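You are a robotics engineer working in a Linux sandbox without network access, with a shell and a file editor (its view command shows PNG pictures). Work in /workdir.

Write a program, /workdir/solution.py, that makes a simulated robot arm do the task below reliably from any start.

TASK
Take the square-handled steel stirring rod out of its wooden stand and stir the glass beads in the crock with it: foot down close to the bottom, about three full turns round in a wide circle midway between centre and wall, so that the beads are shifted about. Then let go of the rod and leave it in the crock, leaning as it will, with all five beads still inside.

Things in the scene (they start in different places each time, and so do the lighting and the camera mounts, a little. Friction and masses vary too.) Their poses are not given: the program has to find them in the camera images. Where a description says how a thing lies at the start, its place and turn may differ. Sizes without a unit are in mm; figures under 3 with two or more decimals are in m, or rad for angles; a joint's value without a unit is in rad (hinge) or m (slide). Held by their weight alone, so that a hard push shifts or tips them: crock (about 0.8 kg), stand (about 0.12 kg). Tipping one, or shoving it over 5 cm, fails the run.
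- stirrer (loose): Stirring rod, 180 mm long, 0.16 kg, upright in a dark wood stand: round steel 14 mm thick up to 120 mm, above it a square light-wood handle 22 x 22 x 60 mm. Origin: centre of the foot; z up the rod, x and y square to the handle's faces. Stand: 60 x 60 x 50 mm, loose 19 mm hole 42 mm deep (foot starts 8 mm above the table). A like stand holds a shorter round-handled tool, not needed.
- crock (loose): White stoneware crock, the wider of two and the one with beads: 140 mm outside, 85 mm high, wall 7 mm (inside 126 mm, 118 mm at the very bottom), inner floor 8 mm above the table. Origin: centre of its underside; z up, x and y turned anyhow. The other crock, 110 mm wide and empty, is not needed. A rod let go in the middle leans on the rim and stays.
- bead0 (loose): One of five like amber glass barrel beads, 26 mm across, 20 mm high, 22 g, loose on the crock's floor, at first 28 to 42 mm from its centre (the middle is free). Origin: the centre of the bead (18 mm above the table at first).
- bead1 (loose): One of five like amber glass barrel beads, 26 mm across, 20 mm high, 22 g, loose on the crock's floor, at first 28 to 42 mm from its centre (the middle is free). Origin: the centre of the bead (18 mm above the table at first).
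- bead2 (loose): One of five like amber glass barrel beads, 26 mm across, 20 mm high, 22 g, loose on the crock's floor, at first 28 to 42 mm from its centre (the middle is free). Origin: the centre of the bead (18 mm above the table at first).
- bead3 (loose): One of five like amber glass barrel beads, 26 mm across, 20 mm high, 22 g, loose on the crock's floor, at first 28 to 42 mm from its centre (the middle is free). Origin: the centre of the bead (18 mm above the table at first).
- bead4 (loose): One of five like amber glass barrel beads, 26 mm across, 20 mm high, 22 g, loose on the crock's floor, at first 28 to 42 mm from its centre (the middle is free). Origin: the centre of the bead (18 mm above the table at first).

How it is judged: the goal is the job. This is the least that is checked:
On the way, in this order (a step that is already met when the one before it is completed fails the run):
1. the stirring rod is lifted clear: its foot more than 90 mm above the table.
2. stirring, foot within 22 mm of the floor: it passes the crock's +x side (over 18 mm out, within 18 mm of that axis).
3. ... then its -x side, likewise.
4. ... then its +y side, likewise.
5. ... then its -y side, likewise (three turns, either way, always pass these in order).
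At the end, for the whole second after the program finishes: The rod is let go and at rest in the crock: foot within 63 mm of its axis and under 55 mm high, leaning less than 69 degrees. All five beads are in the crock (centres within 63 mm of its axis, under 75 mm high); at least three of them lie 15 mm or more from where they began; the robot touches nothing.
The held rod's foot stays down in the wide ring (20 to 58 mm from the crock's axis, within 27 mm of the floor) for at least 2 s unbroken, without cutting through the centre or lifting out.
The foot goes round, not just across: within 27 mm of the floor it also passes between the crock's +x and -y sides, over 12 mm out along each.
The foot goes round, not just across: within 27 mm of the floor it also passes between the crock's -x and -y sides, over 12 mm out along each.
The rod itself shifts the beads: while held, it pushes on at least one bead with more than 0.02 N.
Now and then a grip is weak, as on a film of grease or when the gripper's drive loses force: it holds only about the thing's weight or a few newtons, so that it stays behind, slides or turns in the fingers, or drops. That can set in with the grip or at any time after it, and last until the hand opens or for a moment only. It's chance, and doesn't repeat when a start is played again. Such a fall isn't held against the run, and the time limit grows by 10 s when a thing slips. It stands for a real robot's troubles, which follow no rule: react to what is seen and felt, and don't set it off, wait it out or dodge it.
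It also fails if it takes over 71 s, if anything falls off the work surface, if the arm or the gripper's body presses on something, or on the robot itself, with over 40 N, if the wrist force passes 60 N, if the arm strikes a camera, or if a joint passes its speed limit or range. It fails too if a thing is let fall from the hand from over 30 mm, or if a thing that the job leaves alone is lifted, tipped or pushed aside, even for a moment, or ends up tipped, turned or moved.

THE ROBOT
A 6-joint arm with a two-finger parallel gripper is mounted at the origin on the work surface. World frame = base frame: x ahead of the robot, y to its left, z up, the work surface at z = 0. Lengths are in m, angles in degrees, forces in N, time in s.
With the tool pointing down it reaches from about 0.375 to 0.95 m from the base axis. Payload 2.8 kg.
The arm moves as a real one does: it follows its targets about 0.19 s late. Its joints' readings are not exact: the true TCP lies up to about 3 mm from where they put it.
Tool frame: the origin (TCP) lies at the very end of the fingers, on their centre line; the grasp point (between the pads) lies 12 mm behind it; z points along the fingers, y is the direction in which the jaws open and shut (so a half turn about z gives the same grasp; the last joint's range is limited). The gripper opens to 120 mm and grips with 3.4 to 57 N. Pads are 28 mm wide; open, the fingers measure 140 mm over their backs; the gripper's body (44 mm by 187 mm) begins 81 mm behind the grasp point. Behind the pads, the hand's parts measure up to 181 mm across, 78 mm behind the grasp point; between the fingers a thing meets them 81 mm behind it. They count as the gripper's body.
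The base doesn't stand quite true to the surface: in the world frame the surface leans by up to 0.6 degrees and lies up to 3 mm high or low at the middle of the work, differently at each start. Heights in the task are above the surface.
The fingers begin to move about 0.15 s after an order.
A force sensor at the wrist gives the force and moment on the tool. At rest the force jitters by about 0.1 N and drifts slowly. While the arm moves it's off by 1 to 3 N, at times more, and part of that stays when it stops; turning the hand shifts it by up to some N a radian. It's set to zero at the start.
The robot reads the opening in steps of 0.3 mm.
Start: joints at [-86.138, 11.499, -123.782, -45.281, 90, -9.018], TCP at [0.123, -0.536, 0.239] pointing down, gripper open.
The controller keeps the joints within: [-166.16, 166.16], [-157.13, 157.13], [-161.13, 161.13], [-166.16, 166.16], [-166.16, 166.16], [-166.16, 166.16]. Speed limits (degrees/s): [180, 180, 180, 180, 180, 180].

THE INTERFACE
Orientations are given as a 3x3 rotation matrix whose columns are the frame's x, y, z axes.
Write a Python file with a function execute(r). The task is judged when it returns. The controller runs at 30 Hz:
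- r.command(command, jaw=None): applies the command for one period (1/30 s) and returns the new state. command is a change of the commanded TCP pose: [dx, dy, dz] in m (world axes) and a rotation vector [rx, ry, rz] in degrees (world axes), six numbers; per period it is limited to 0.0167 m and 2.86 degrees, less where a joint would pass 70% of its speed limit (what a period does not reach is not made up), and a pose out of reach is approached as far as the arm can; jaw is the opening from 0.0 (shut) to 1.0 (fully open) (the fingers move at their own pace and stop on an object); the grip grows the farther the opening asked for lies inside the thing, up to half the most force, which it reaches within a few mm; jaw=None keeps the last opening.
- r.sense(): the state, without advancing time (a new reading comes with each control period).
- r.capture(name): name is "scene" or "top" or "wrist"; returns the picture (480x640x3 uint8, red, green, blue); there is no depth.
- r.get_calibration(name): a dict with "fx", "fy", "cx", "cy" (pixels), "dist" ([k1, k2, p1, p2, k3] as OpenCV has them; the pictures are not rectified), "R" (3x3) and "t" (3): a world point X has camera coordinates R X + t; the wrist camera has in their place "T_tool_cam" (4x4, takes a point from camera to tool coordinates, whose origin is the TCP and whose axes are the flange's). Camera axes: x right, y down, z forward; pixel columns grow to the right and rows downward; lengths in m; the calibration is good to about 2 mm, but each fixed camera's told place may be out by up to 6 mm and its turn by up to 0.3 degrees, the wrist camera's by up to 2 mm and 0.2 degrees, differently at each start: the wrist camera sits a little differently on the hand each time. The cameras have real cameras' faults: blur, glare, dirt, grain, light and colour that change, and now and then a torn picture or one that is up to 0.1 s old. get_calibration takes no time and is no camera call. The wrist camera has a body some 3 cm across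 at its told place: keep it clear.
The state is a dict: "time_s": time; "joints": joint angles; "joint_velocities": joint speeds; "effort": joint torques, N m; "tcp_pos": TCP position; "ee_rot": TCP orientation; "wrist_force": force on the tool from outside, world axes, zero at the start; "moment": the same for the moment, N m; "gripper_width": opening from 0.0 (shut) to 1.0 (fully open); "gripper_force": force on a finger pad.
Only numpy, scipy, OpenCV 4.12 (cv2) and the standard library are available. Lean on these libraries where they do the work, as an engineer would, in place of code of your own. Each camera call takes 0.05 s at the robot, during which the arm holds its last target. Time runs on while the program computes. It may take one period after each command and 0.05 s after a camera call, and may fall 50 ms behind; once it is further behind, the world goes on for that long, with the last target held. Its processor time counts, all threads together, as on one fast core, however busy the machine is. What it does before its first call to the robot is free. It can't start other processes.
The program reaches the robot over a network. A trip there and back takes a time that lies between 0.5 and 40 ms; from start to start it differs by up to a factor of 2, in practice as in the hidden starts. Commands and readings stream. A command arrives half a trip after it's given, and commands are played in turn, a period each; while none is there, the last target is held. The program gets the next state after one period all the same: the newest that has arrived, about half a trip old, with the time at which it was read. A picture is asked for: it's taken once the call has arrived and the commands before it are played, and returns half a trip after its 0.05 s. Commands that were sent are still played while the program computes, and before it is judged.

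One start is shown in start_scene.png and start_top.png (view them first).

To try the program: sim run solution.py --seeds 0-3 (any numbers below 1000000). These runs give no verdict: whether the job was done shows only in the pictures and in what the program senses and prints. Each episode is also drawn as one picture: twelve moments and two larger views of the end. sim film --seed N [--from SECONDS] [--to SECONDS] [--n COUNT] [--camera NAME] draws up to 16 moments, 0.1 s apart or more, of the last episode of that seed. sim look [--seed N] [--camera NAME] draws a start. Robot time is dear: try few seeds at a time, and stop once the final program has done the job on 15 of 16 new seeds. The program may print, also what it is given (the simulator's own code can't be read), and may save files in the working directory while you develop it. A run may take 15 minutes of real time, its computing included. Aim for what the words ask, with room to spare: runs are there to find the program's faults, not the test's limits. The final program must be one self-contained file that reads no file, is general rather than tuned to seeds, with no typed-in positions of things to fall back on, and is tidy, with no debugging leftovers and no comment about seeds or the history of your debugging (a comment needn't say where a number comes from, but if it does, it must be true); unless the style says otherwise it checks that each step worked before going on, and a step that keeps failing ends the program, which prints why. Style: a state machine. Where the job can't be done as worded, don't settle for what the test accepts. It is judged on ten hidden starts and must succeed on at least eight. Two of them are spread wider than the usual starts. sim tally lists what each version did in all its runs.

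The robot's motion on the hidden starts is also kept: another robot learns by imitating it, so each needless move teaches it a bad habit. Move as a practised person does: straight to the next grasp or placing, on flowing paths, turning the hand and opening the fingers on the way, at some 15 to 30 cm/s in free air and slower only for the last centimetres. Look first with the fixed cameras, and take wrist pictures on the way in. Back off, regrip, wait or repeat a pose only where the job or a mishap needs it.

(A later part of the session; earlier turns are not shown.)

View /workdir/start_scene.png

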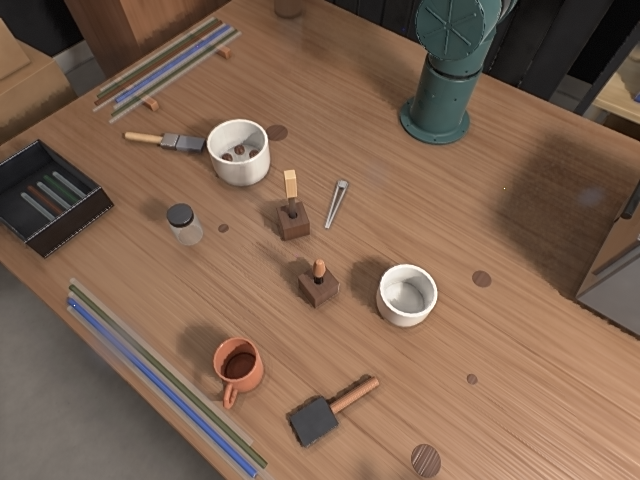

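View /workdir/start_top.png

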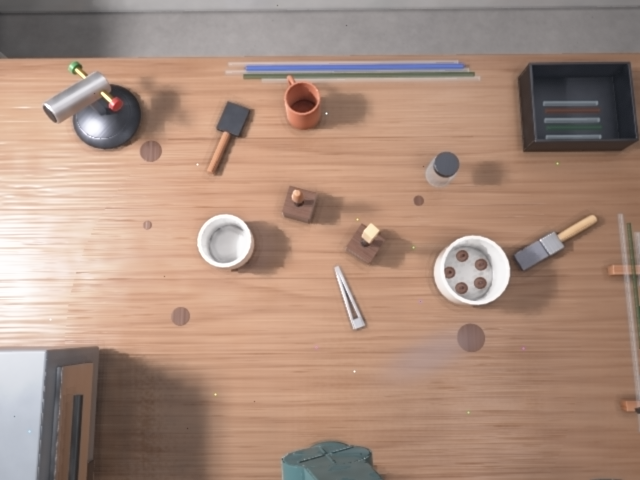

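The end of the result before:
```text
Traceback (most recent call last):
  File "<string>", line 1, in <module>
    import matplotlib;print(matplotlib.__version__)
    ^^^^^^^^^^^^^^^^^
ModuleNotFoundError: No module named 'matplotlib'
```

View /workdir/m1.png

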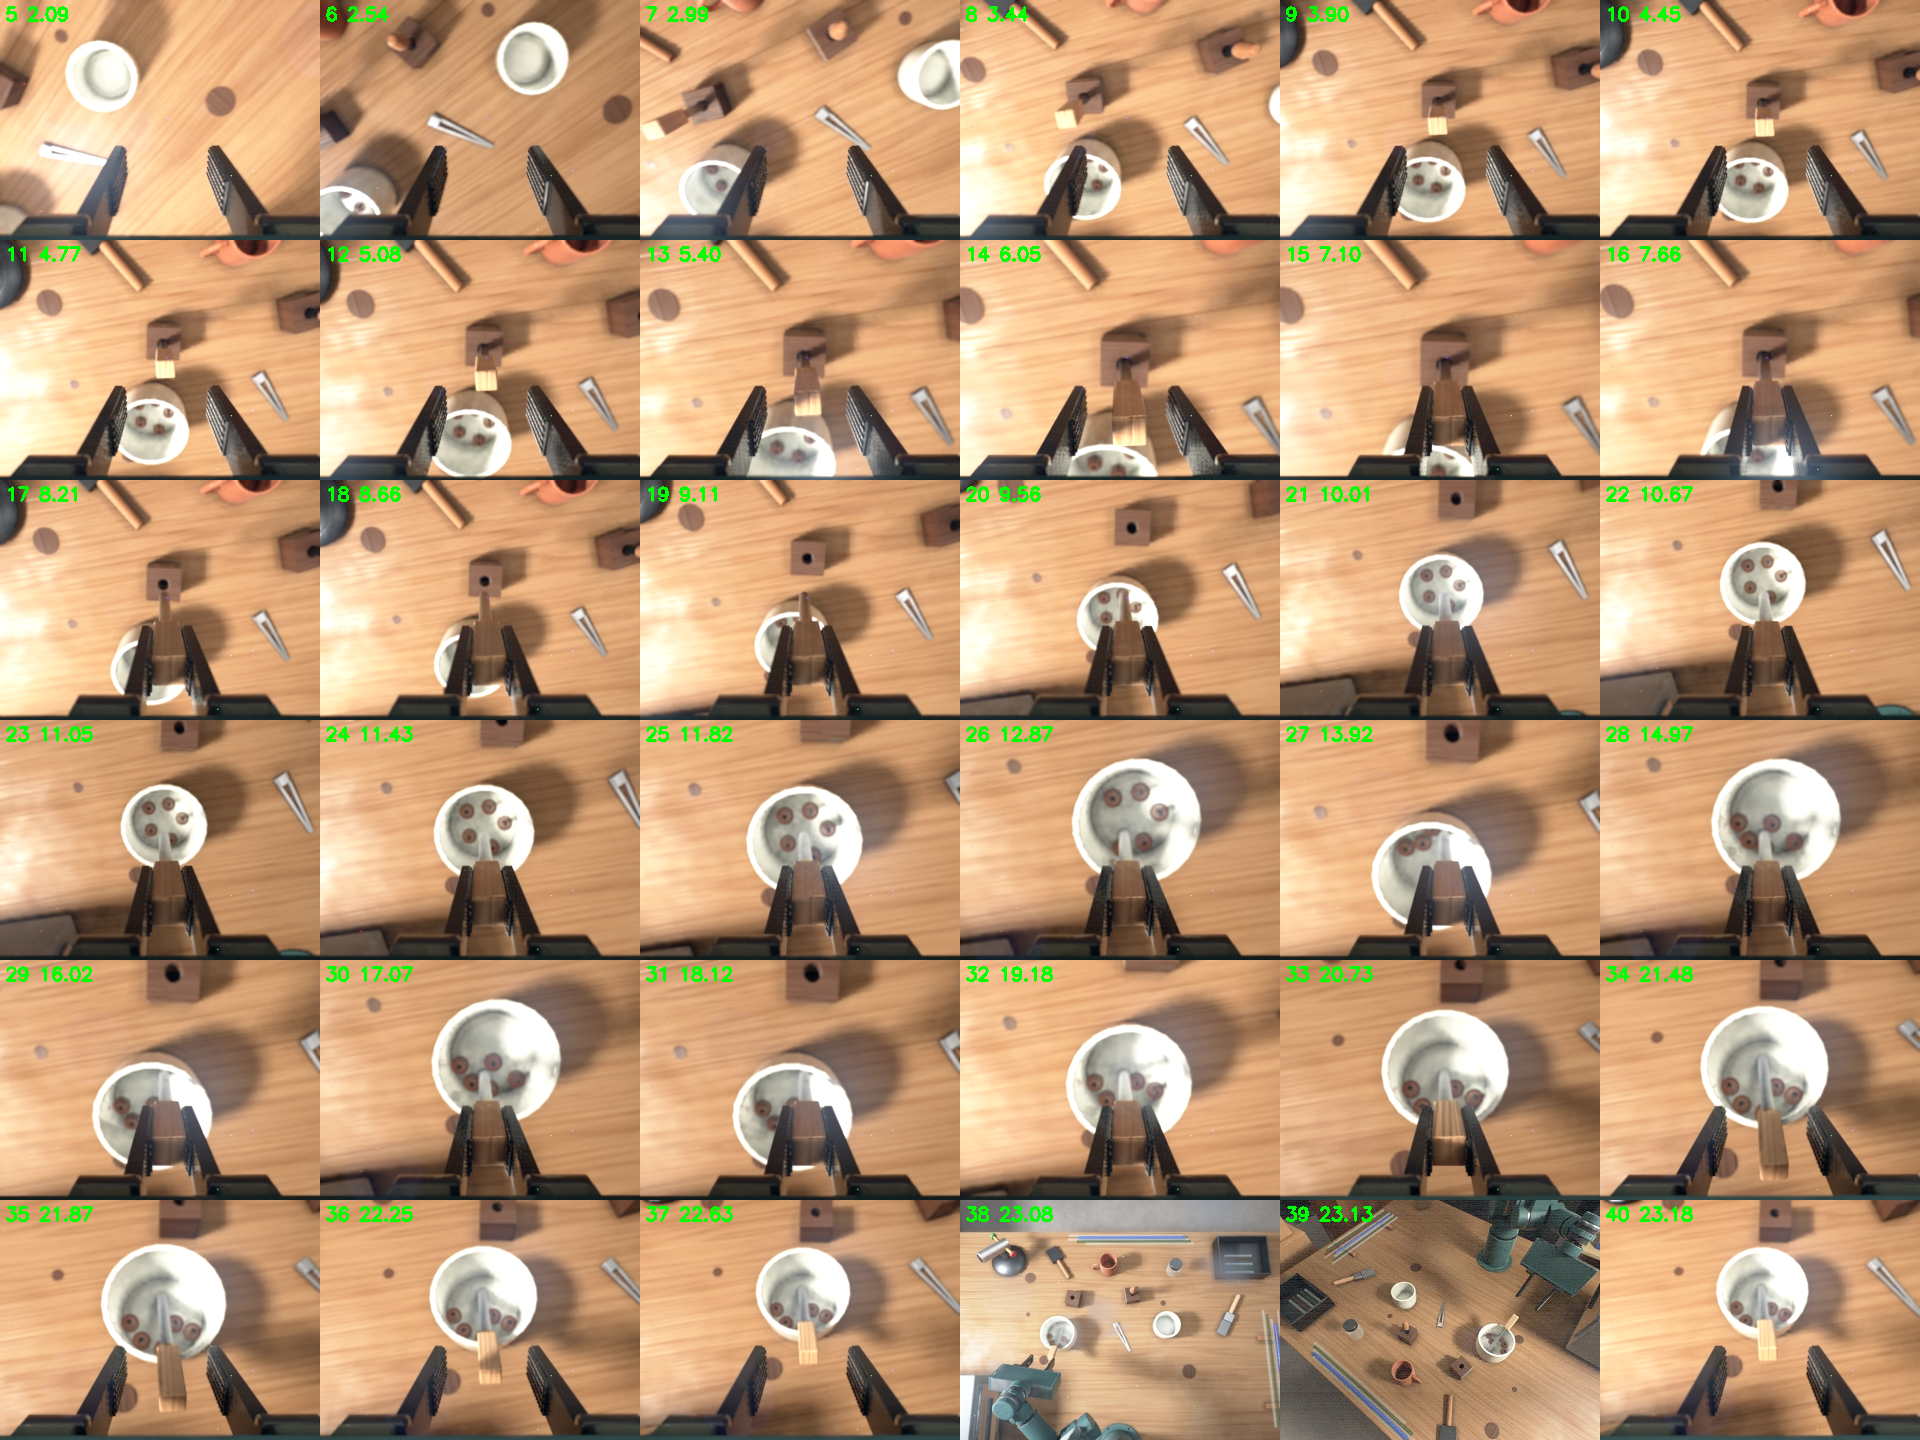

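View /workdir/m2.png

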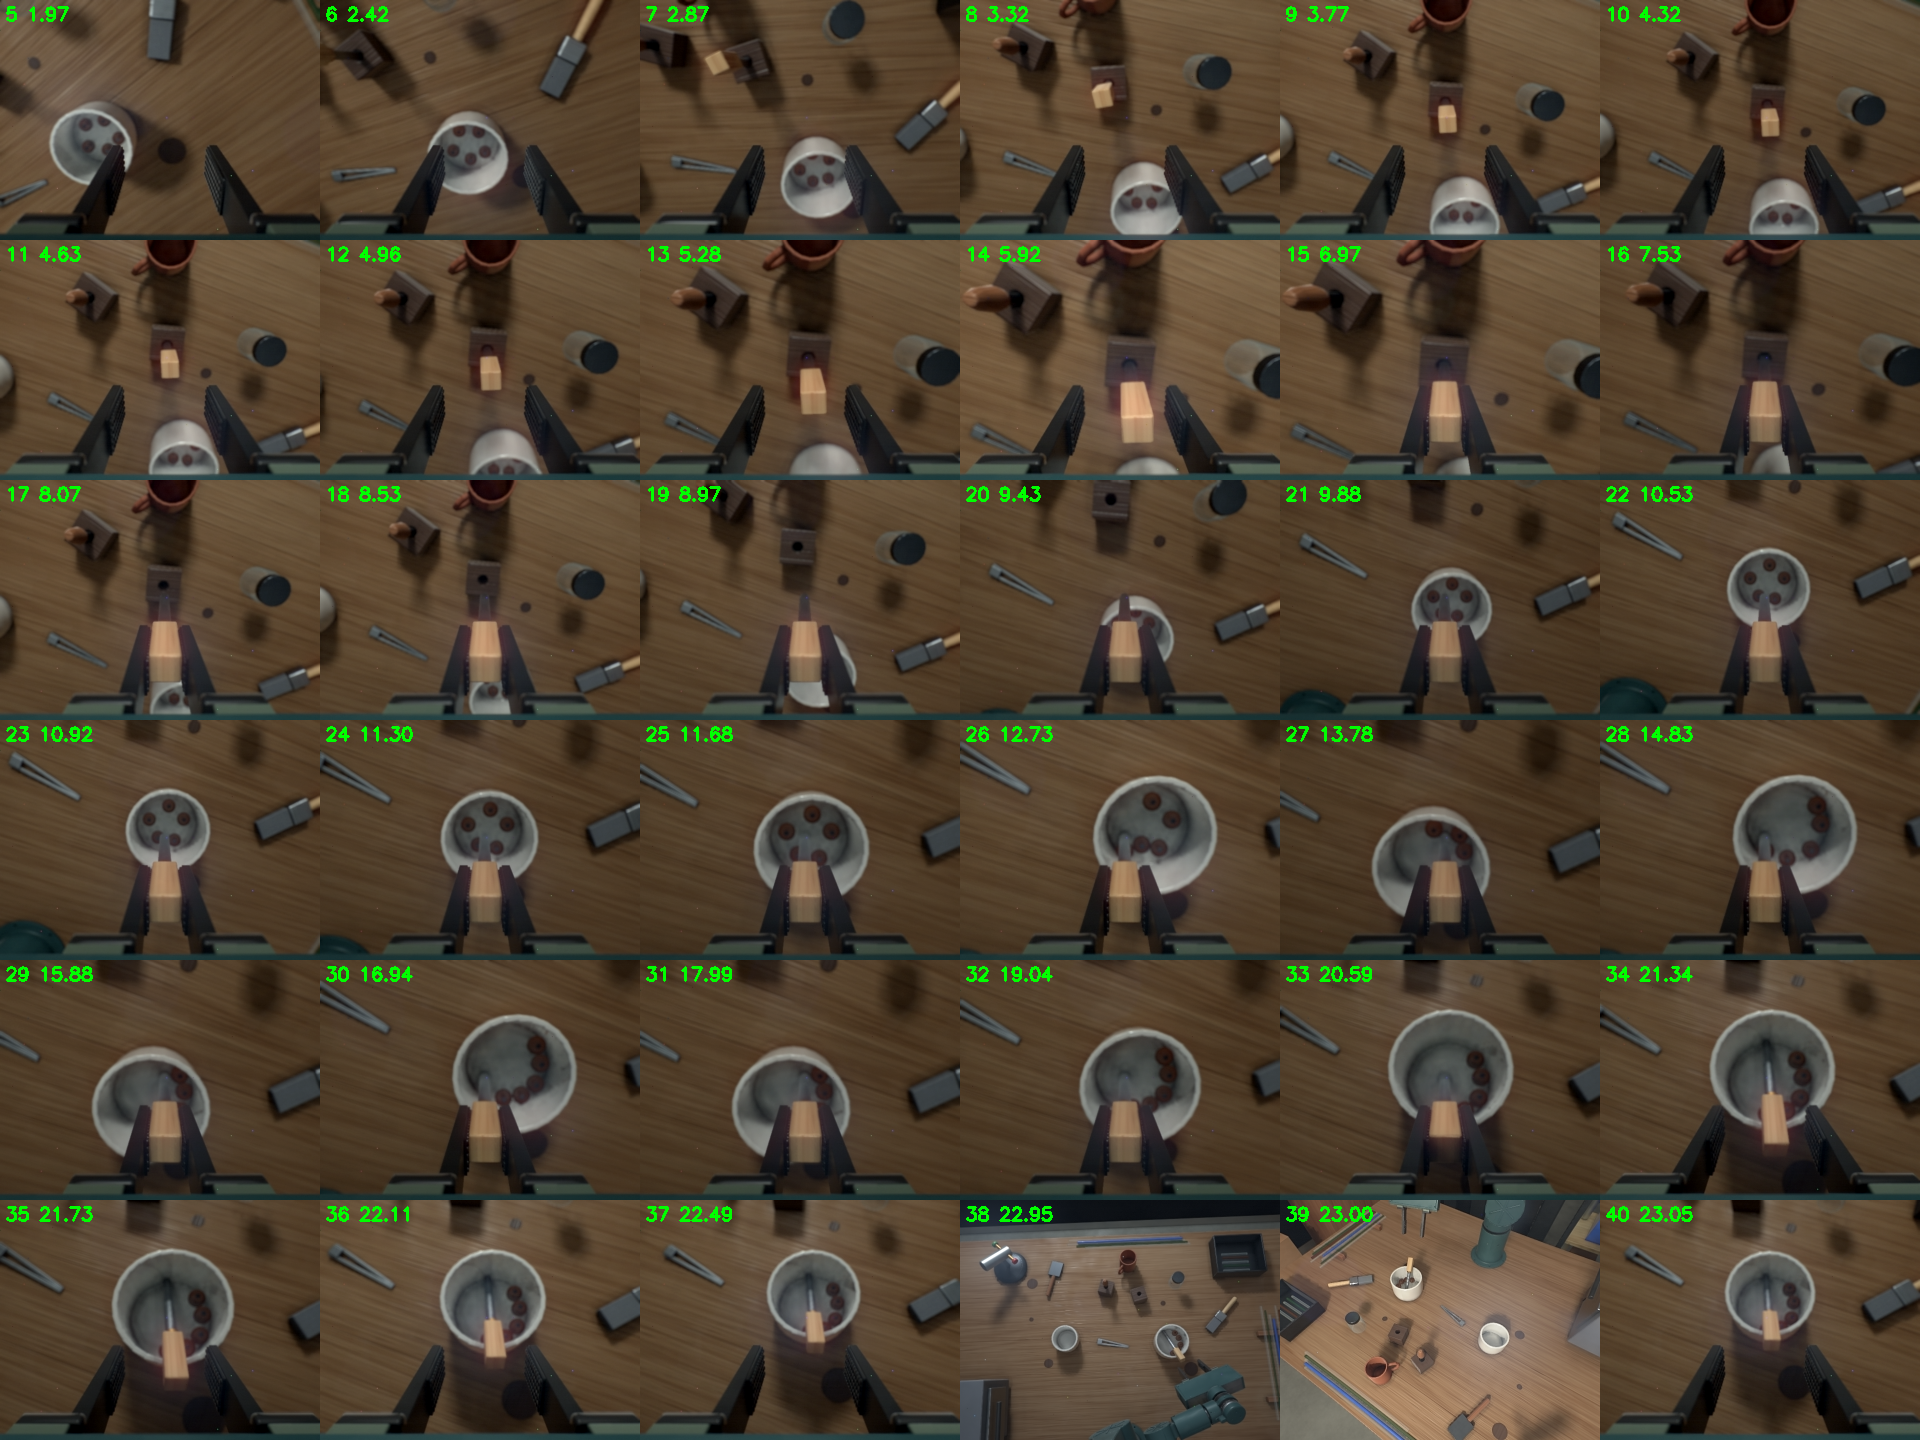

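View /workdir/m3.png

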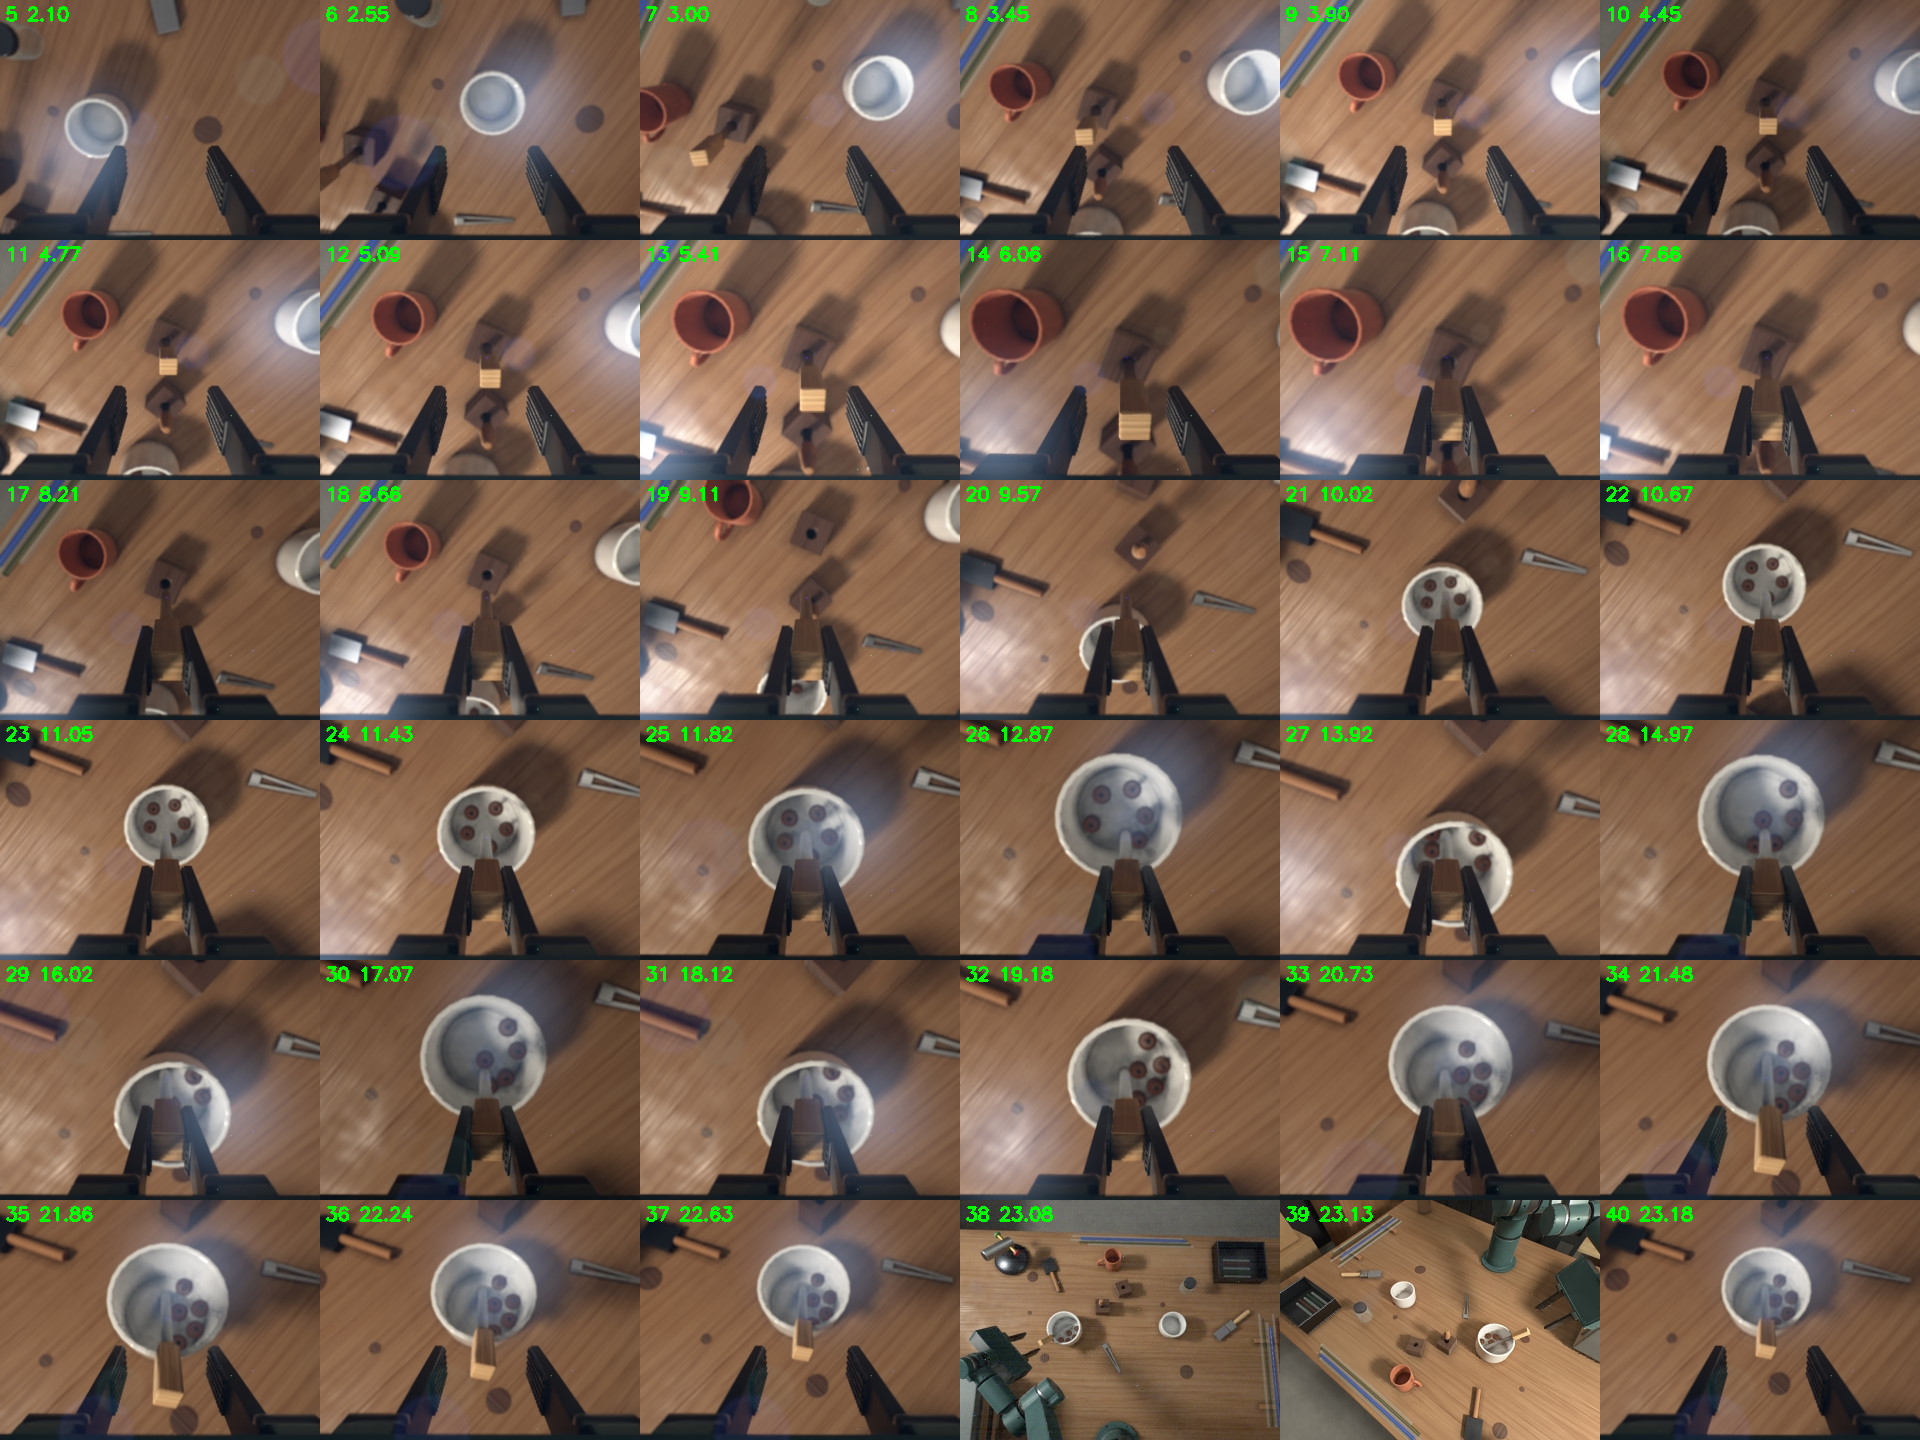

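```bash
cd /workdir/dev; cat > an1.py <<'E'
from common import *
from scipy.spatial.transform import Rotation as Rot
from scipy.optimize import least_squares
Ds=[pickle.load(open(f'../data/r{f}.pkl','rb')) for f in ['219508752','219511494','219507626']]
for k,d in enumerate(Ds):
    p=np.array([.123,-.536,.239]);R=Rot.from_euler('z',-77.12,degrees=True)*Rot.from_euler('x',np.pi)
    for i,(c,j,s) in enumerate(d['log']):
        p=p+c[:3];R=Rot.from_rotvec(c[3:],degrees=True)*R
        if (k==0 and (i%10==0 or 150<i<185)) or (k and i%50==0): print(i,round(s['time_s'],3),p,((s['tcp_pos']-p)*1000).round(1),(Rot.from_matrix(s['ee_rot'])*R.inv()).as_rotvec(degrees=True).round(2),s['wrist_force'].round(1),s['moment'].round(2),round(s['gripper_width']*120,1),round(s['gripper_force'],1),s['joints'].round(0))
    print([(round(p[2]['time_s'],3),round(p[3]['time_s'],3)) for p in d['pics'][:8]])
# kinematics
S=[l[2] for d in Ds for l in d['log'][::7]]
Q=np.radians([s['joints'] for s in S]);P=np.array([s['tcp_pos'] for s in S]);RR=Rot.from_matrix([s['ee_rot'] for s in S])
def fk(x,Q):
    R=Rot.identity(len(Q));p=np.zeros((len(Q),3))
    for j in range(6):
        w=x[j*6:j*6+3];w=w/np.linalg.norm(w);a=x[j*6+3:j*6+6]
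        r=Rot.from_rotvec(Q[:,j:j+1]*w);p=p+R.apply(a-r.apply(a));R=R*r
    return p+R.apply(x[36:39]),R*Rot.from_rotvec(x[39:42])
def res(x):
    p,R=fk(x,Q);return np.r_[(p-P).ravel(),.3*(R*RR.inv()).as_rotvec().ravel(),1e-5*x]
best=None;g=np.random.default_rng(0)
for t in range(8):
    x=g.normal(size=42)*.5;x[:6]=[0,0,1,0,0,0];o=least_squares(res,x,max_nfev=80)
    if best is None or o.cost<best.cost:best=o
x=best.x.reshape(7,6);x[:6,:3]/=np.linalg.norm(x[:6,:3],axis=1)[:,None];print(best.cost,x)
E
python3 an1.py
```

```text
0 0.317 [ 0.1232 -0.5358  0.239 ] [-0.9  4.5 -7.1] [ 0.93  0.06 -0.02] [-0.2 -0.2  0.6] [-0.02  0.    0.01] 120.0 0.0 [ -86.   12. -124.  -45.   90.   -9.]
10 0.65 [ 0.1478 -0.5093  0.2401] [-18.  -16.9  -4.2] [ 0.46  0.06 -1.7 ] [-0.9  0.5  0.7] [-0.06  0.04 -0.01] 72.8 0.0 [ -85.   11. -125.  -45.   90.   -9.]
20 1.033 [ 0.206  -0.4461  0.2428] [-32.5 -35.3  -2.2] [ 0.07  0.02 -3.28] [0.1 0.5 1.8] [-0.04  0.03  0.  ] 65.9 0.0 [ -80.    7. -129.  -46.   90.   -8.]
30 1.425 [ 0.2859 -0.3561  0.2466] [-40.6 -48.   -1.5] [-0.18 -0.06 -4.38] [-0.4 -1.6 -2.2] [-0.06  0.04  0.01] 65.9 0.0 [ -69.    1. -135.  -46.   90.   -4.]
40 1.808 [ 0.3726 -0.2492  0.2511] [-39.4 -54.2  -0.2] [-0.47 -0.36 -4.81] [-1.6  0.5 -1. ] [-0.04  0.06 -0.  ] 65.9 0.0 [ -53.   -3. -138.  -45.   90.    2.]
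50 2.192 [ 0.452  -0.1353  0.256 ] [-33.8 -49.3  -0. ] [-0.36 -0.52 -4.5 ] [-2.2 -0.8  0.2] [-0.08  0.06  0.  ] 65.9 0.0 [ -35.   -3. -136.  -44.   90.   10.]
60 2.575 [ 0.5161 -0.0244  0.2606] [-24.2 -42.    0.4] [-0.1  -0.56 -3.8 ] [-0.6  1.   1.2] [ 0.12 -0.06  0.  ] 65.9 0.0 [ -18.    2. -131.  -43.   90.   16.]
70 2.908 [0.5635 0.0736 0.2648] [-25.2 -50.1  -0.1] [-0.04 -0.5  -4.56] [ 0.3 -1.4 -0. ] [-0.01  0.02 -0.  ] 65.9 0.0 [  -7.    7. -124.  -42.   90.   18.]
80 3.292 [0.5961 0.1487 0.268 ] [-17.8 -36.5   0.2] [ 0.04 -0.43 -3.3 ] [-0.1 -0.8  0.1] [-0.01  0.02  0.01] 65.9 0.0 [   3.   13. -116.  -39.   90.   19.]
90 3.675 [0.6138 0.191  0.2698] [ -8.9 -17.9  -0.3] [ 0.03 -0.17 -1.74] [-1.7 -1.2  0.5] [-0.01  0.02  0.01] 65.9 0.0 [   8.   18. -109.  -37.   90.   19.]
100 4.067 [0.6162 0.1968 0.27  ] [-0.9 -1.1 -0.7] [ 0.    0.01 -0.11] [-0.8 -0.5  1.1] [-0.01  0.03  0.01] 65.9 0.0 [  10.   20. -106.  -36.   90.   19.]
110 4.4 [0.6162 0.1968 0.27  ] [-0.4 -0.3 -0.4] [ 0.   -0.01 -0.02] [-1.  -0.5  0.6] [-0.02  0.03  0.01] 65.9 0.0 [  10.   20. -106.  -36.   90.   19.]
120 4.833 [0.6162 0.1968 0.2376] [ 1.5  0.2 19.1] [ 0.03 -0.11 -0.  ] [-0.5 -0.7 -0.1] [-0.01  0.01  0.01] 65.9 0.0 [  10.   21. -107.  -38.   90.   19.]
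130 5.217 [0.6162 0.1968 0.1774] [ 0.   0.  26.1] [-0.02  0.13  0.  ] [ 0.2 -1.7  0.8] [-0.01  0.04  0.01] 65.9 0.0 [  10.   26. -110.  -45.   90.   19.]
140 5.6 [0.6162 0.1968 0.145 ] [ 0.6 -0.  10. ] [ 0.01 -0.02 -0.01] [-0.8 -0.6  1.2] [-0.02  0.    0.01] 65.9 0.0 [  10.   31. -111.  -53.   90.   19.]
150 5.933 [0.6162 0.1968 0.145 ] [ 0.1 -0.1  0.4] [ 0.01 -0.06 -0.  ] [-0.4 -0.3  0.7] [-0.02  0.02  0.01] 65.9 0.0 [  10.   32. -112.  -54.   90.   19.]
151 5.967 [0.6162 0.1968 0.145 ] [ 0.  -0.1  0.3] [ 0.01 -0.06 -0.  ] [-0.5 -0.7  0.9] [-0.02  0.03  0.  ] 65.9 0.0 [  10.   32. -112.  -54.   90.   19.]
152 6.0 [0.6162 0.1968 0.145 ] [ 0.  -0.1  0.2] [ 0.01 -0.06  0.  ] [-0.4 -0.4  0.8] [-0.02  0.02  0.01] 65.9 0.0 [  10.   32. -112.  -54.   90.   19.]
153 6.083 [0.6162 0.1968 0.145 ] [-0.1 -0.1  0. ] [ 0.01 -0.05 -0.  ] [-0.7 -0.3  0.4] [-0.02  0.02  0.01] 65.9 0.0 [  10.   32. -112.  -54.   90.   19.]
154 6.117 [0.6162 0.1968 0.145 ] [-0.2 -0.1 -0.1] [ 0.01 -0.04  0.  ] [-0.8 -0.4  0.5] [-0.02  0.03  0.01] 65.9 0.0 [  10.   32. -112.  -54.   90.   19.]
155 6.15 [0.6162 0.1968 0.145 ] [-0.2 -0.1 -0.1] [ 0.01 -0.04 -0.  ] [-0.7 -0.5  0.5] [-0.02  0.02  0.01] 65.9 0.0 [  10.   32. -112.  -54.   90.   19.]
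156 6.183 [0.6162 0.1968 0.145 ] [-0.2 -0.1 -0.2] [ 0.   -0.03 -0.  ] [-0.8 -0.5  0.7] [-0.01  0.02  0.01] 65.9 0.0 [  10.   32. -112.  -54.   90.   19.]
157 6.217 [0.6162 0.1968 0.145 ] [-0.2 -0.1 -0.2] [ 0.01 -0.03 -0.  ] [-0.8 -0.7  0.6] [-0.02  0.02  0.  ] 65.0 0.0 [  10.   32. -112.  -54.   90.   19.]
158 6.25 [0.6162 0.1968 0.145 ] [-0.3 -0.1 -0.3] [ 0.   -0.02 -0.  ] [-0.9 -0.5  0.6] [-0.02  0.03  0.  ] 59.9 0.0 [  10.   32. -112.  -54.   90.   19.]
159 6.283 [0.6162 0.1968 0.145 ] [-0.3 -0.1 -0.3] [ 0.   -0.02  0.  ] [-1.1 -0.5  0.4] [-0.02  0.02  0.01] 52.4 0.0 [  10.   32. -112.  -54.   90.   19.]
160 6.317 [0.6162 0.1968 0.145 ] [-0.3 -0.1 -0.3] [ 0.   -0.02 -0.  ] [-0.8 -0.7  0.5] [-0.02  0.02  0.01] 44.0 0.0 [  10.   32. -112.  -54.   90.   19.]
161 6.35 [0.6162 0.1968 0.145 ] [-0.3 -0.1 -0.3] [ 0.   -0.02 -0.  ] [-0.7 -0.5  0.7] [-0.02  0.02  0.01] 35.1 0.0 [  10.   32. -112.  -54.   90.   19.]
162 6.383 [0.6162 0.1968 0.145 ] [-0.3 -0.1 -0.4] [ 0.   -0.01 -0.  ] [-0.7 -0.5  0.4] [-0.02  0.02 -0.  ] 25.9 0.0 [  10.   32. -112.  -54.   90.   19.]
163 6.417 [0.6162 0.1968 0.145 ] [-0.3 -0.1 -0.4] [ 0.01 -0.01 -0.  ] [-1.  -0.2  0.5] [ 0.01  0.02 -0.  ] 21.9 28.5 [  10.   32. -112.  -54.   90.   19.]
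164 6.45 [0.6162 0.1968 0.145 ] [-0.3 -0.1 -0.4] [ 0.01 -0.01 -0.  ] [-0.7 -0.3  0.5] [-0.    0.    0.01] 21.9 28.5 [  10.   32. -112.  -54.   90.   19.]
165 6.483 [0.6162 0.1968 0.145 ] [-0.3 -0.1 -0.4] [ 0.01 -0.01 -0.  ] [-0.8 -0.4  0.6] [0.01 0.01 0.  ] 21.9 28.5 [  10.   32. -112.  -54.   90.   19.]
166 6.517 [0.6162 0.1968 0.145 ] [-0.3 -0.1 -0.4] [ 0.01 -0.01 -0.  ] [-0.7 -0.5  0.6] [0. 0. 0.] 21.9 28.5 [  10.   32. -112.  -54.   90.   19.]
167 6.55 [0.6162 0.1968 0.145 ] [-0.3 -0.1 -0.4] [ 0.01 -0.01 -0.  ] [-0.7 -0.5  0.6] [-0.    0.01  0.01] 21.9 28.5 [  10.   32. -112.  -54.   90.   19.]
168 6.583 [0.6162 0.1968 0.145 ] [-0.3 -0.1 -0.4] [ 0.01 -0.01  0.  ] [-0.6 -0.4  0.8] [-0.01  0.01 -0.  ] 21.9 28.5 [  10.   32. -112.  -54.   90.   19.]
169 6.617 [0.6162 0.1968 0.145 ] [-0.3 -0.1 -0.4] [ 0.   -0.01 -0.  ] [-0.7 -0.3  0.7] [-0.01  0.01 -0.  ] 21.9 28.5 [  10.   32. -112.  -54.   90.   19.]
170 6.65 [0.6162 0.1968 0.145 ] [-0.3 -0.1 -0.4] [ 0.01 -0.01 -0.  ] [-0.8 -0.5  0.6] [-0.01  0.01  0.  ] 21.9 28.5 [  10.   32. -112.  -54.   90.   19.]
171 6.683 [0.6162 0.1968 0.145 ] [-0.3 -0.1 -0.4] [ 0.01 -0.01 -0.  ] [-0.5 -0.6  0.7] [-0.    0.02 -0.  ] 21.9 28.5 [  10.   32. -112.  -54.   90.   19.]
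172 6.717 [0.6162 0.1968 0.145 ] [-0.3 -0.1 -0.4] [ 0.01 -0.01  0.  ] [-0.9 -0.6  0.7] [-0.    0.02  0.  ] 21.9 28.5 [  10.   32. -112.  -54.   90.   19.]
173 6.75 [0.6162 0.1968 0.145 ] [-0.3 -0.1 -0.4] [ 0.01 -0.01 -0.  ] [-0.6 -0.4  1. ] [-0.01  0.02 -0.  ] 21.9 28.5 [  10.   32. -112.  -54.   90.   19.]
174 6.783 [0.6162 0.1968 0.145 ] [-0.3 -0.1 -0.4] [ 0.01 -0.01 -0.  ] [-0.8 -0.4  0.9] [-0.    0.01  0.  ] 21.9 28.5 [  10.   32. -112.  -54.   90.   19.]
175 6.817 [0.6162 0.1968 0.145 ] [-0.3 -0.1 -0.4] [ 0.   -0.01  0.  ] [-0.6 -0.4  0.7] [-0.01  0.02  0.  ] 21.9 28.5 [  10.   32. -112.  -54.   90.   19.]
176 6.85 [0.6162 0.1968 0.145 ] [-0.3 -0.1 -0.4] [ 0.01 -0.01 -0.  ] [-0.6 -0.5  0.9] [-0.    0.03  0.01] 21.9 28.5 [  10.   32. -112.  -54.   90.   19.]
177 6.883 [0.6162 0.1968 0.145 ] [-0.3 -0.1 -0.4] [ 0.01 -0.01 -0.  ] [-0.8 -0.5  0.8] [-0.    0.02  0.  ] 21.9 28.5 [  10.   32. -112.  -54.   90.   19.]
178 6.917 [0.6162 0.1968 0.145 ] [-0.3 -0.1 -0.4] [ 0.   -0.01 -0.  ] [-0.8 -0.6  0.8] [-0.01  0.03  0.01] 21.9 28.5 [  10.   32. -112.  -54.   90.   19.]
179 6.95 [0.6162 0.1968 0.145 ] [-0.3 -0.1 -0.4] [ 0.01 -0.01  0.  ] [-0.8 -0.4  1. ] [ 0.    0.02 -0.  ] 21.9 28.5 [  10.   32. -112.  -54.   90.   19.]
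180 6.983 [0.6162 0.1968 0.145 ] [-0.3 -0.1 -0.4] [ 0.   -0.01 -0.  ] [-0.8 -0.4  0.9] [-0.01  0.02 -0.  ] 21.9 28.5 [  10.   32. -112.  -54.   90.   19.]
181 7.017 [0.6162 0.1968 0.145 ] [-0.3 -0.1 -0.4] [ 0.01 -0.02 -0.  ] [-0.8 -0.4  0.9] [-0.01  0.02  0.01] 21.9 28.5 [  10.   32. -112.  -54.   90.   19.]
182 7.05 [0.6162 0.1968 0.145 ] [-0.3 -0.1 -0.4] [ 0.01 -0.01  0.  ] [-0.7 -0.6  1. ] [-0.01  0.03  0.  ] 21.9 28.5 [  10.   32. -112.  -54.   90.   19.]
183 7.133 [0.6162 0.1968 0.1454] [-0.3 -0.1 -0.8] [ 0.   -0.01 -0.  ] [-0.9 -0.5  0.8] [-0.01  0.03  0.01] 21.9 28.5 [  10.   32. -112.  -54.   90.   19.]
184 7.167 [0.6162 0.1968 0.1467] [-0.3 -0.1 -2.1] [ 0.01 -0.01 -0.  ] [-0.7 -0.4  1. ] [-0.01  0.02  0.01] 21.9 28.5 [  10.   32. -112.  -54.   90.   19.]
190 7.367 [0.6162 0.1968 0.1678] [ -1.8  -0.6 -23. ] [-0.06  0.27 -0.01] [-0.  -0.5 -1.7] [-0.04 -0.01  0.  ] 21.9 28.5 [  10.   32. -112.  -54.   90.   19.]
200 7.758 [0.6162 0.1968 0.2292] [ -2.2  -0.4 -29.9] [-0.02  0.15  0.01] [-0.7  0.3  0.9] [ 0.02 -0.07  0.01] 21.9 28.5 [  10.   26. -110.  -46.   90.   19.]
210 8.092 [0.6162 0.1968 0.2733] [ -2.7  -0.6 -23.5] [-0.05  0.27 -0.  ] [-1.2 -0.1  0.1] [-0.03  0.01  0.  ] 21.9 28.5 [  10.   21. -107.  -38.   90.   19.]
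220 8.475 [0.6069 0.1997 0.275 ] [ 6.6 -2.5 -2.2] [-0.01  0.1   0.08] [-1.5 -0.8 -1.2] [-0.01  0.05  0.  ] 21.9 28.5 [  10.   19. -106.  -35.   90.   19.]
230 8.858 [0.5757 0.2096 0.275 ] [16.4 -5.4 -0.3] [-0.02  0.09  0.04] [-1.  -0.6 -2.1] [-0.02 -0.03  0.  ] 21.9 28.5 [  11.   17. -109.  -36.   90.   20.]
240 9.242 [0.5338 0.2228 0.275 ] [19.  -6.2 -0. ] [-0.01 -0.02  0.01] [-0.1 -0.8 -1.5] [-0.07 -0.03  0.01] 21.9 28.5 [  13.   13. -114.  -37.   90.   22.]
250 9.625 [0.493  0.2356 0.275 ] [14.8 -4.6 -0. ] [ 0.03 -0.01  0.05] [ 0.2 -0.3 -0.3] [0.03 0.11 0.01] 21.9 28.5 [  16.    9. -120.  -38.   90.   24.]
260 9.958 [0.4654 0.2443 0.275 ] [12.2 -4.  -0.2] [ 0.01 -0.02  0.01] [-1.8 -0.3 -1.8] [-0.02  0.04  0.01] 21.9 28.5 [  17.    6. -123.  -39.   90.   26.]
270 10.342 [0.46  0.246 0.275] [ 0.8 -0.5 -0.4] [ 0.01 -0.01  0.01] [-0.9 -0.8 -1.2] [-0.02  0.04  0.  ] 21.9 28.5 [  19.    4. -125.  -39.   90.   27.]
280 10.733 [0.46   0.246  0.2735] [-0.3 -0.2  1. ] [-0.    0.   -0.01] [-0.7 -0.6 -1.2] [-0.02  0.02 -0.  ] 21.9 28.5 [  19.    4. -125.  -39.   90.   28.]
290 11.117 [0.46   0.246  0.2328] [-0.5 -0.3 20.9] [ 0.04 -0.15 -0.  ] [-1.7 -2.  -2.3] [-0.05  0.06  0.  ] 21.9 28.5 [  19.    6. -127.  -44.   90.   28.]
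300 11.5 [0.46  0.246 0.176] [ 0.1 -0.1 22.4] [ 0.02 -0.08 -0.01] [-0.8 -1.3 -5.1] [-0.04  0.04  0.  ] 21.9 28.5 [  19.   14. -131.  -54.   90.   28.]
310 11.883 [0.4633 0.2467 0.155 ] [-3.2 -0.7  4.2] [ 0.02 -0.08 -0.  ] [-1.2 -1.4 -2.1] [-0.03  0.03  0.01] 21.9 28.5 [  19.   20. -132.  -62.   90.   28.]
320 12.217 [0.4663 0.2654 0.155 ] [  1.9 -11.2   0.7] [ 0.11 -0.34 -0.04] [-0.1 -1.3  0.1] [-0.03 -0.06  0.  ] 21.9 28.5 [  19.   21. -131.  -63.   90.   28.]
330 12.55 [0.4372 0.2713 0.155 ] [17.6  2.3 -1.9] [-0.06  0.17  0.03] [-0.1  1.4  0.3] [ 0.05 -0.12  0.  ] 21.9 28.5 [  22.   21. -131.  -62.   90.   31.]
340 12.933 [0.4267 0.2389 0.155 ] [-0.8 14.7 -1.2] [-0.1   0.15  0.14] [-0.6 -1.6 -1.3] [-0.14 -0.03  0.  ] 21.9 28.5 [  21.   18. -136.  -65.   90.   30.]
350 13.267 [0.4495 0.2137 0.155 ] [-15.3  10.5  -0.6] [-0.01  0.02 -0.02] [-1.9  0.3 -1.6] [-0.06  0.05  0.01] 21.9 28.5 [  17.   18. -138.  -65.   90.   26.]
360 13.6 [0.4828 0.2207 0.155 ] [-17.4  -6.8   0.3] [ 0.03 -0.12 -0.02] [-1.9 -0.6 -2.2] [-0.08  0.25  0.01] 21.9 28.5 [  15.   19. -134.  -64.   90.   24.]
370 13.983 [0.4933 0.2531 0.155 ] [ -0.8 -15.1  -0.6] [ 0.03 -0.01 -0.08] [-1.4 -0.   0.9] [ 0.06 -0.01  0.01] 21.9 28.5 [  17.   23. -128.  -61.   90.   26.]
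380 14.317 [0.4705 0.2783 0.155 ] [ 14.3 -10.7  -0.6] [-0.01  0.01  0.03] [-1.  -0.3 -0.3] [-0.02 -0.01  0.  ] 21.9 28.5 [  20.   23. -127.  -60.   90.   29.]
390 14.65 [0.4372 0.2713 0.155 ] [16.1  6.6 -1.7] [-0.09  0.18  0.04] [-1.1 -1.4 -0.5] [-0.08 -0.    0.  ] 21.9 28.5 [  22.   21. -131.  -62.   90.   31.]
400 15.033 [0.4267 0.2389 0.155 ] [ 0.1 14.8 -0.3] [-0.03 -0.02  0.11] [-1.1 -1.4 -1.1] [-0.1  -0.05  0.  ] 21.9 28.5 [  21.   18. -136.  -65.   90.   30.]
410 15.367 [0.4495 0.2137 0.155 ] [-14.3  11.3   0.4] [ 0.15 -0.15 -0.02] [ 2.   0.2 -0.9] [ 0.46 -0.77  0.01] 21.9 28.5 [  17.   18. -138.  -65.   90.   26.]
420 15.7 [0.4828 0.2207 0.155 ] [-16.9  -6.8   0.6] [ 0.07 -0.16 -0.06] [-0.6 -1.  -0.8] [-0.05  0.01  0.  ] 21.9 28.5 [  15.   19. -134.  -64.   90.   24.]
430 16.092 [0.4933 0.2531 0.155 ] [ -0.7 -14.3  -0.6] [ 0.07  0.   -0.06] [ 0.2  0.4 -0.7] [0.06 0.   0.  ] 21.9 28.5 [  17.   23. -128.  -61.   90.   26.]
440 16.425 [0.4705 0.2783 0.155 ] [ 14.3 -10.4  -0.7] [0.04 0.03 0.03] [-2.1 -1.8 -0.8] [0.01 0.04 0.01] 21.9 28.5 [  20.   23. -127.  -60.   90.   29.]
450 16.758 [0.4372 0.2713 0.155 ] [16.1  6.4 -1.8] [-0.13  0.19  0.04] [-1.  -0.3 -0.6] [-0.2  -0.03 -0.  ] 21.9 28.5 [  22.   21. -131.  -62.   90.   31.]
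460 17.142 [0.4267 0.2389 0.155 ] [-0.1 14.8 -0.4] [-0.02  0.01  0.11] [-0.4 -0.1 -0.2] [-0.06  0.02  0.01] 21.9 28.5 [  21.   18. -136.  -65.   90.   30.]
470 17.475 [0.4495 0.2137 0.155 ] [-14.1  11.3   0.6] [ 0.17 -0.17 -0.02] [ 2.9  2.3 -1.5] [ 0.64 -0.81  0.01] 21.9 28.5 [  17.   18. -138.  -65.   90.   26.]
480 17.808 [0.4828 0.2207 0.155 ] [-16.9  -7.    0.6] [ 0.04 -0.17 -0.06] [-0.8 -1.5 -0.7] [-0.06  0.03  0.01] 21.9 28.5 [  15.   19. -134.  -64.   90.   24.]
490 18.192 [0.4933 0.2531 0.155 ] [ -0.8 -15.   -0.6] [ 0.03 -0.01 -0.07] [-1.5 -1.4 -1.6] [0.06 0.01 0.01] 21.9 28.5 [  17.   23. -128.  -61.   90.   26.]
500 18.525 [0.4695 0.2751 0.155 ] [15.3 -7.4 -0.7] [0.01 0.02 0.03] [-1.3 -0.7 -1.2] [0.01 0.04 0.  ] 21.9 28.5 [  20.   23. -127.  -60.   90.   29.]
510 18.858 [0.4509 0.2561 0.155 ] [ 4.8 12.4 -1.7] [-0.06  0.2   0.06] [-0.9  1.3 -1.3] [0.02 0.05 0.01] 21.9 28.5 [  21.   21. -131.  -62.   90.   30.]
520 19.242 [0.4594 0.2461 0.1548] [-3.8  1.3 -0.3] [-0.    0.28 -0.01] [-1.6 -0.6 -0.8] [-0.05  0.01  0.01] 21.9 28.5 [  19.   20. -133.  -63.   90.   28.]
530 19.575 [0.4425 0.2488 0.1489] [15.4 -3.6  7.8] [ 0.89  3.93 -0.19] [-0.2 -1.2 -1.1] [-0.02  0.1   0.  ] 21.9 28.5 [  19.   21. -135.  -70.   88.   28.]
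540 19.908 [0.4151 0.2531 0.1395] [20.5 -3.3  8.3] [ 1.19  5.72 -0.16] [-1.2 -1.4 -1.2] [ 0.03  0.31 -0.01] 21.9 28.5 [  23.   27. -143.  -92.   83.   32.]
550 20.242 [0.3947 0.2563 0.1324] [15.2 -1.4  5.3] [ 0.89  3.68 -0.12] [-1.9 -1.  -1.4] [0.07 0.56 0.  ] 21.9 28.5 [  29.   40. -149. -120.   75.   35.]
560 20.575 [0.3923 0.2566 0.1316] [ 5.2 -0.   2. ] [ 0.34 -0.1  -0.16] [-0.2 -0.8 -1.1] [0.07 0.6  0.01] 21.9 28.5 [  32.   48. -150. -131.   71.   37.]
570 20.958 [0.3923 0.2566 0.1316] [ 0.9 -0.   0.8] [ 0.08 -0.21 -0.04] [-0.4 -0.8  0.5] [0.04 0.41 0.  ] 35.4 0.0 [  32.   48. -150. -132.   71.   37.]
580 21.292 [0.3923 0.2566 0.1316] [-0.1 -0.1 -0.1] [ 0.02 -0.08 -0.01] [-0.4 -0.4  0.2] [0.04 0.44 0.  ] 65.9 0.0 [  32.   48. -150. -132.   71.   37.]
590 21.675 [0.3872 0.2575 0.1407] [ 3.8 -1.1 -9.5] [-0.02  0.04 -0.01] [-0.7 -0.4 -0.2] [ 0.05  0.43 -0.  ] 65.9 0.0 [  32.   48. -151. -132.   71.   37.]
600 22.067 [0.3652 0.2609 0.1793] [ 10.6  -2.1 -21.9] [-0.04  0.12  0.  ] [ 0.1 -0.7  1. ] [0.04 0.42 0.  ] 65.9 0.0 [  34.   41. -153. -127.   70.   39.]
610 22.45 [0.3453 0.264  0.214 ] [  7.4  -1.5 -15.7] [0.01 0.05 0.03] [-0.8  0.2  0.1] [ 0.05  0.43 -0.  ] 65.9 0.0 [  37.   28. -156. -116.   69.   41.]
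620 22.833 [0.3429 0.2644 0.2182] [-0.6 -0.4 -1.3] [0.01 0.02 0.03] [-0.2 -0.2  0.2] [0.05 0.42 0.  ] 65.9 0.0 [  38.   21. -157. -110.   69.   43.]
[(0.0, 0.05), (0.05, 0.1), (0.683, 0.733), (1.133, 1.192), (1.592, 1.642), (2.042, 2.092), (2.492, 2.542), (2.942, 2.992)]
0 0.192 [ 0.1232 -0.5359  0.239 ] [-0.7  1.4 -4.2] [ 0.56  0.04 -0.03] [ 0.   0.1 -0. ] [ 0.   -0.01 -0.  ] 120.0 0.0 [ -86.   12. -124.  -45.   90.   -9.]
50 2.067 [ 0.4652 -0.2924  0.256 ] [-35.3 -29.6   0.4] [-0.41 -0.41 -6.46] [-0.5  0.7  0.2] [-0.03  0.04  0.01] 65.9 0.0 [ -46.    8. -125.  -43.   90.  -15.]
100 3.933 [ 0.6403 -0.0905  0.27  ] [-0.8 -0.7 -0.6] [ 0.01  0.01 -0.12] [-0.4  0.9 -0.4] [ 0.01 -0.01  0.02] 65.9 0.0 [ -16.   20. -106.  -36.   90.  -35.]
150 5.808 [ 0.6403 -0.0905  0.145 ] [ 0.1 -0.3  0.4] [-0.02 -0.06  0.  ] [-0.1  0.7  0.1] [ 0.01 -0.01  0.01] 65.9 0.0 [ -16.   32. -112.  -54.   90.  -35.]
200 7.625 [ 0.6403 -0.0905  0.2292] [ -2.1   0.4 -30.6] [0.05 0.14 0.01] [-0.6  0.7 -1.1] [ 0.02 -0.12  0.01] 21.9 28.2 [ -16.   26. -110.  -46.   90.  -35.]
250 9.492 [ 0.4666 -0.1784  0.275 ] [21.4 10.8  0.8] [-0.06 -0.01 -0.03] [-1.5  0.8 -3.1] [-0.09  0.14  0.01] 21.9 28.2 [ -29.    3. -126.  -39.   90.  -48.]
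300 11.367 [ 0.42  -0.202  0.176] [-0.3 -0.3 22. ] [ 0.    0.02 -0.  ] [ 0.7  1.4 -2. ] [0.02 0.02 0.01] 21.9 28.2 [ -36.    7. -139.  -56.   90.  -56.]
350 13.133 [ 0.4095 -0.2343  0.155 ] [-14.3  10.5   0.9] [-0.18 -0.19 -0.05] [ 0.2  2.1 -0.7] [0.   0.05 0.01] 21.9 28.2 [ -40.   14. -143.  -68.   90.  -60.]
400 14.9 [ 0.3867 -0.2091  0.155 ] [ 0.4 13.5 -0.2] [-0.04 -0.02 -0.08] [ 0.4 -0.6 -1.4] [-0.06 -0.    0.02] 21.9 28.2 [ -38.   13. -146.  -69.   90.  -58.]
450 16.617 [ 0.3972 -0.1767  0.155 ] [16.9  8.6 -0.5] [0.03 0.02 0.21] [ 1.1  1.1 -1.8] [ 0.08 -0.01  0.02] 21.9 28.2 [ -33.   14. -144.  -68.   90.  -53.]
500 18.392 [ 0.4295 -0.1729  0.155 ] [14.7 -7.5 -1.9] [0.15 0.21 0.04] [ 2.   0.8 -1.9] [ 0.04 -0.07  0.01] 21.9 28.2 [ -32.   17. -139.  -66.   90.  -52.]
550 20.108 [ 0.3576 -0.2241  0.1324] [11.4 -1.3  3.6] [-1.63  3.77  0.01] [-1.1  1.7  2.1] [ 0.18 -0.03  0.08] 21.9 28.2 [ -57.   29. -157. -102.  114.  -75.]
600 21.925 [ 0.3295 -0.2341  0.1793] [ 10.3   4.2 -22.5] [0.17 0.09 0.01] [-0.1  0.1 -0.7] [-0.13  0.38  0.01] 65.9 0.0 [ -64.   21. -160.  -94.  120.  -83.]
[(0.0, 0.05), (0.05, 0.1), (0.558, 0.608), (1.008, 1.058), (1.458, 1.517), (1.917, 1.967), (2.367, 2.417), (2.817, 2.867)]
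0 0.325 [ 0.1232 -0.5358  0.239 ] [-0.9  4.1 -4.6] [ 0.66  0.04 -0.01] [0.1 0.1 0. ] [ 0.   -0.    0.01] 120.0 0.0 [ -86.   12. -124.  -45.   90.   -9.]
50 2.2 [ 0.4807 -0.2511  0.256 ] [-37.5 -34.6   0.2] [-0.39 -0.41 -2.01] [-0.7  1.2 -1. ] [-0.03  0.05 -0.  ] 65.9 0.0 [ -42.    7. -126.  -44.   90.   20.]
100 4.067 [ 0.6686 -0.015   0.27  ] [-0.9 -0.8 -0.7] [ 0.01  0.02 -0.04] [ 0.7 -0.3 -0.2] [ 0.01 -0.01  0.01] 65.9 0.0 [  -9.   22. -102.  -34.   90.   37.]
150 5.942 [ 0.6686 -0.015   0.145 ] [ 0.1 -0.3  0.4] [-0.01 -0.06 -0.  ] [-0.2 -0.1  0.3] [-0.   -0.   -0.01] 65.9 0.0 [  -9.   34. -108.  -52.   90.   37.]
200 7.758 [ 0.6686 -0.015   0.2292] [ -2.1   0.2 -30.6] [0.03 0.15 0.01] [-0.7  0.3 -1.1] [ 0.02 -0.09 -0.  ] 21.9 28.3 [  -9.   28. -106.  -45.   90.   37.]
250 9.633 [0.5167 0.1814 0.275 ] [ 17.8 -22.9   0.3] [ 0.06 -0.02  0.12] [-1.  -0.3 -2.2] [0.18 0.12 0.  ] 21.9 28.3 [   8.    8. -120.  -38.   90.   53.]
300 11.5 [0.476 0.234 0.176] [-0.  -0.2 22.3] [ 0.02 -0.08 -0.01] [-0.6  0.2 -3. ] [-0.02  0.02 -0.  ] 21.9 28.3 [  17.   14. -129.  -54.   90.   63.]
350 13.267 [0.4655 0.2017 0.155 ] [-14.2  10.9   0.7] [ 0.09 -0.2  -0.03] [ 2.3  2.9 -0.9] [ 0.31 -0.61  0.  ] 21.9 28.3 [  15.   18. -136.  -65.   90.   61.]
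400 15.033 [0.4427 0.2269 0.155 ] [-0.5 15.2 -0.7] [0.05 0.1  0.12] [-0.5 -1.9 -1.1] [-0.09 -0.03 -0.01] 21.9 28.5 [  19.   19. -135.  -64.   90.   65.]
450 16.758 [0.4532 0.2593 0.155 ] [16.   6.6 -1.6] [-0.08  0.18  0.05] [-1.2 -0.5 -0.2] [ 0.06 -0.01 -0.  ] 21.9 28.5 [  20.   22. -129.  -61.   90.   66.]
500 18.525 [0.4855 0.2631 0.155 ] [15.6 -7.4 -0.7] [-0.    0.02  0.03] [ 0.6  1.9 -3.4] [0.05 0.01 0.  ] 21.9 28.5 [  18.   24. -126.  -60.   90.   64.]
550 20.242 [0.4299 0.2815 0.1324] [ 9.9 -6.1  4.9] [ 3.33  2.81 -0.1 ] [ 0.6  0.5 -1.6] [0.38 0.36 0.  ] 21.9 28.5 [  33.   30. -136.  -81.   66.   78.]
600 22.058 [0.4091 0.3029 0.1793] [  4.6 -10.7 -24.9] [-0.26  0.42 -0.01] [ 1.5 -0.6  0.6] [0.32 0.28 0.01] 65.9 0.0 [  39.   26. -136.  -75.   60.   84.]
[(0.0, 0.05), (0.05, 0.1), (0.692, 0.742), (1.142, 1.192), (1.592, 1.65), (2.05, 2.1), (2.5, 2.55), (2.95, 3.0)]
4.906629327469002e-10 [[ 0.      0.      1.     -0.      0.     -0.    ]
 [ 0.      1.     -0.      0.     -0.      0.3299]
 [-0.     -1.      0.      0.     -0.      0.7492]
 [ 0.      1.     -0.      0.      0.      1.1182]
 [ 0.      0.      1.     -0.      0.0862  0.    ]
 [-0.     -1.      0.     -0.      0.      1.3182]
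 [-0.     -0.1538  1.3182  1.2092 -1.2092  1.2092]]
```

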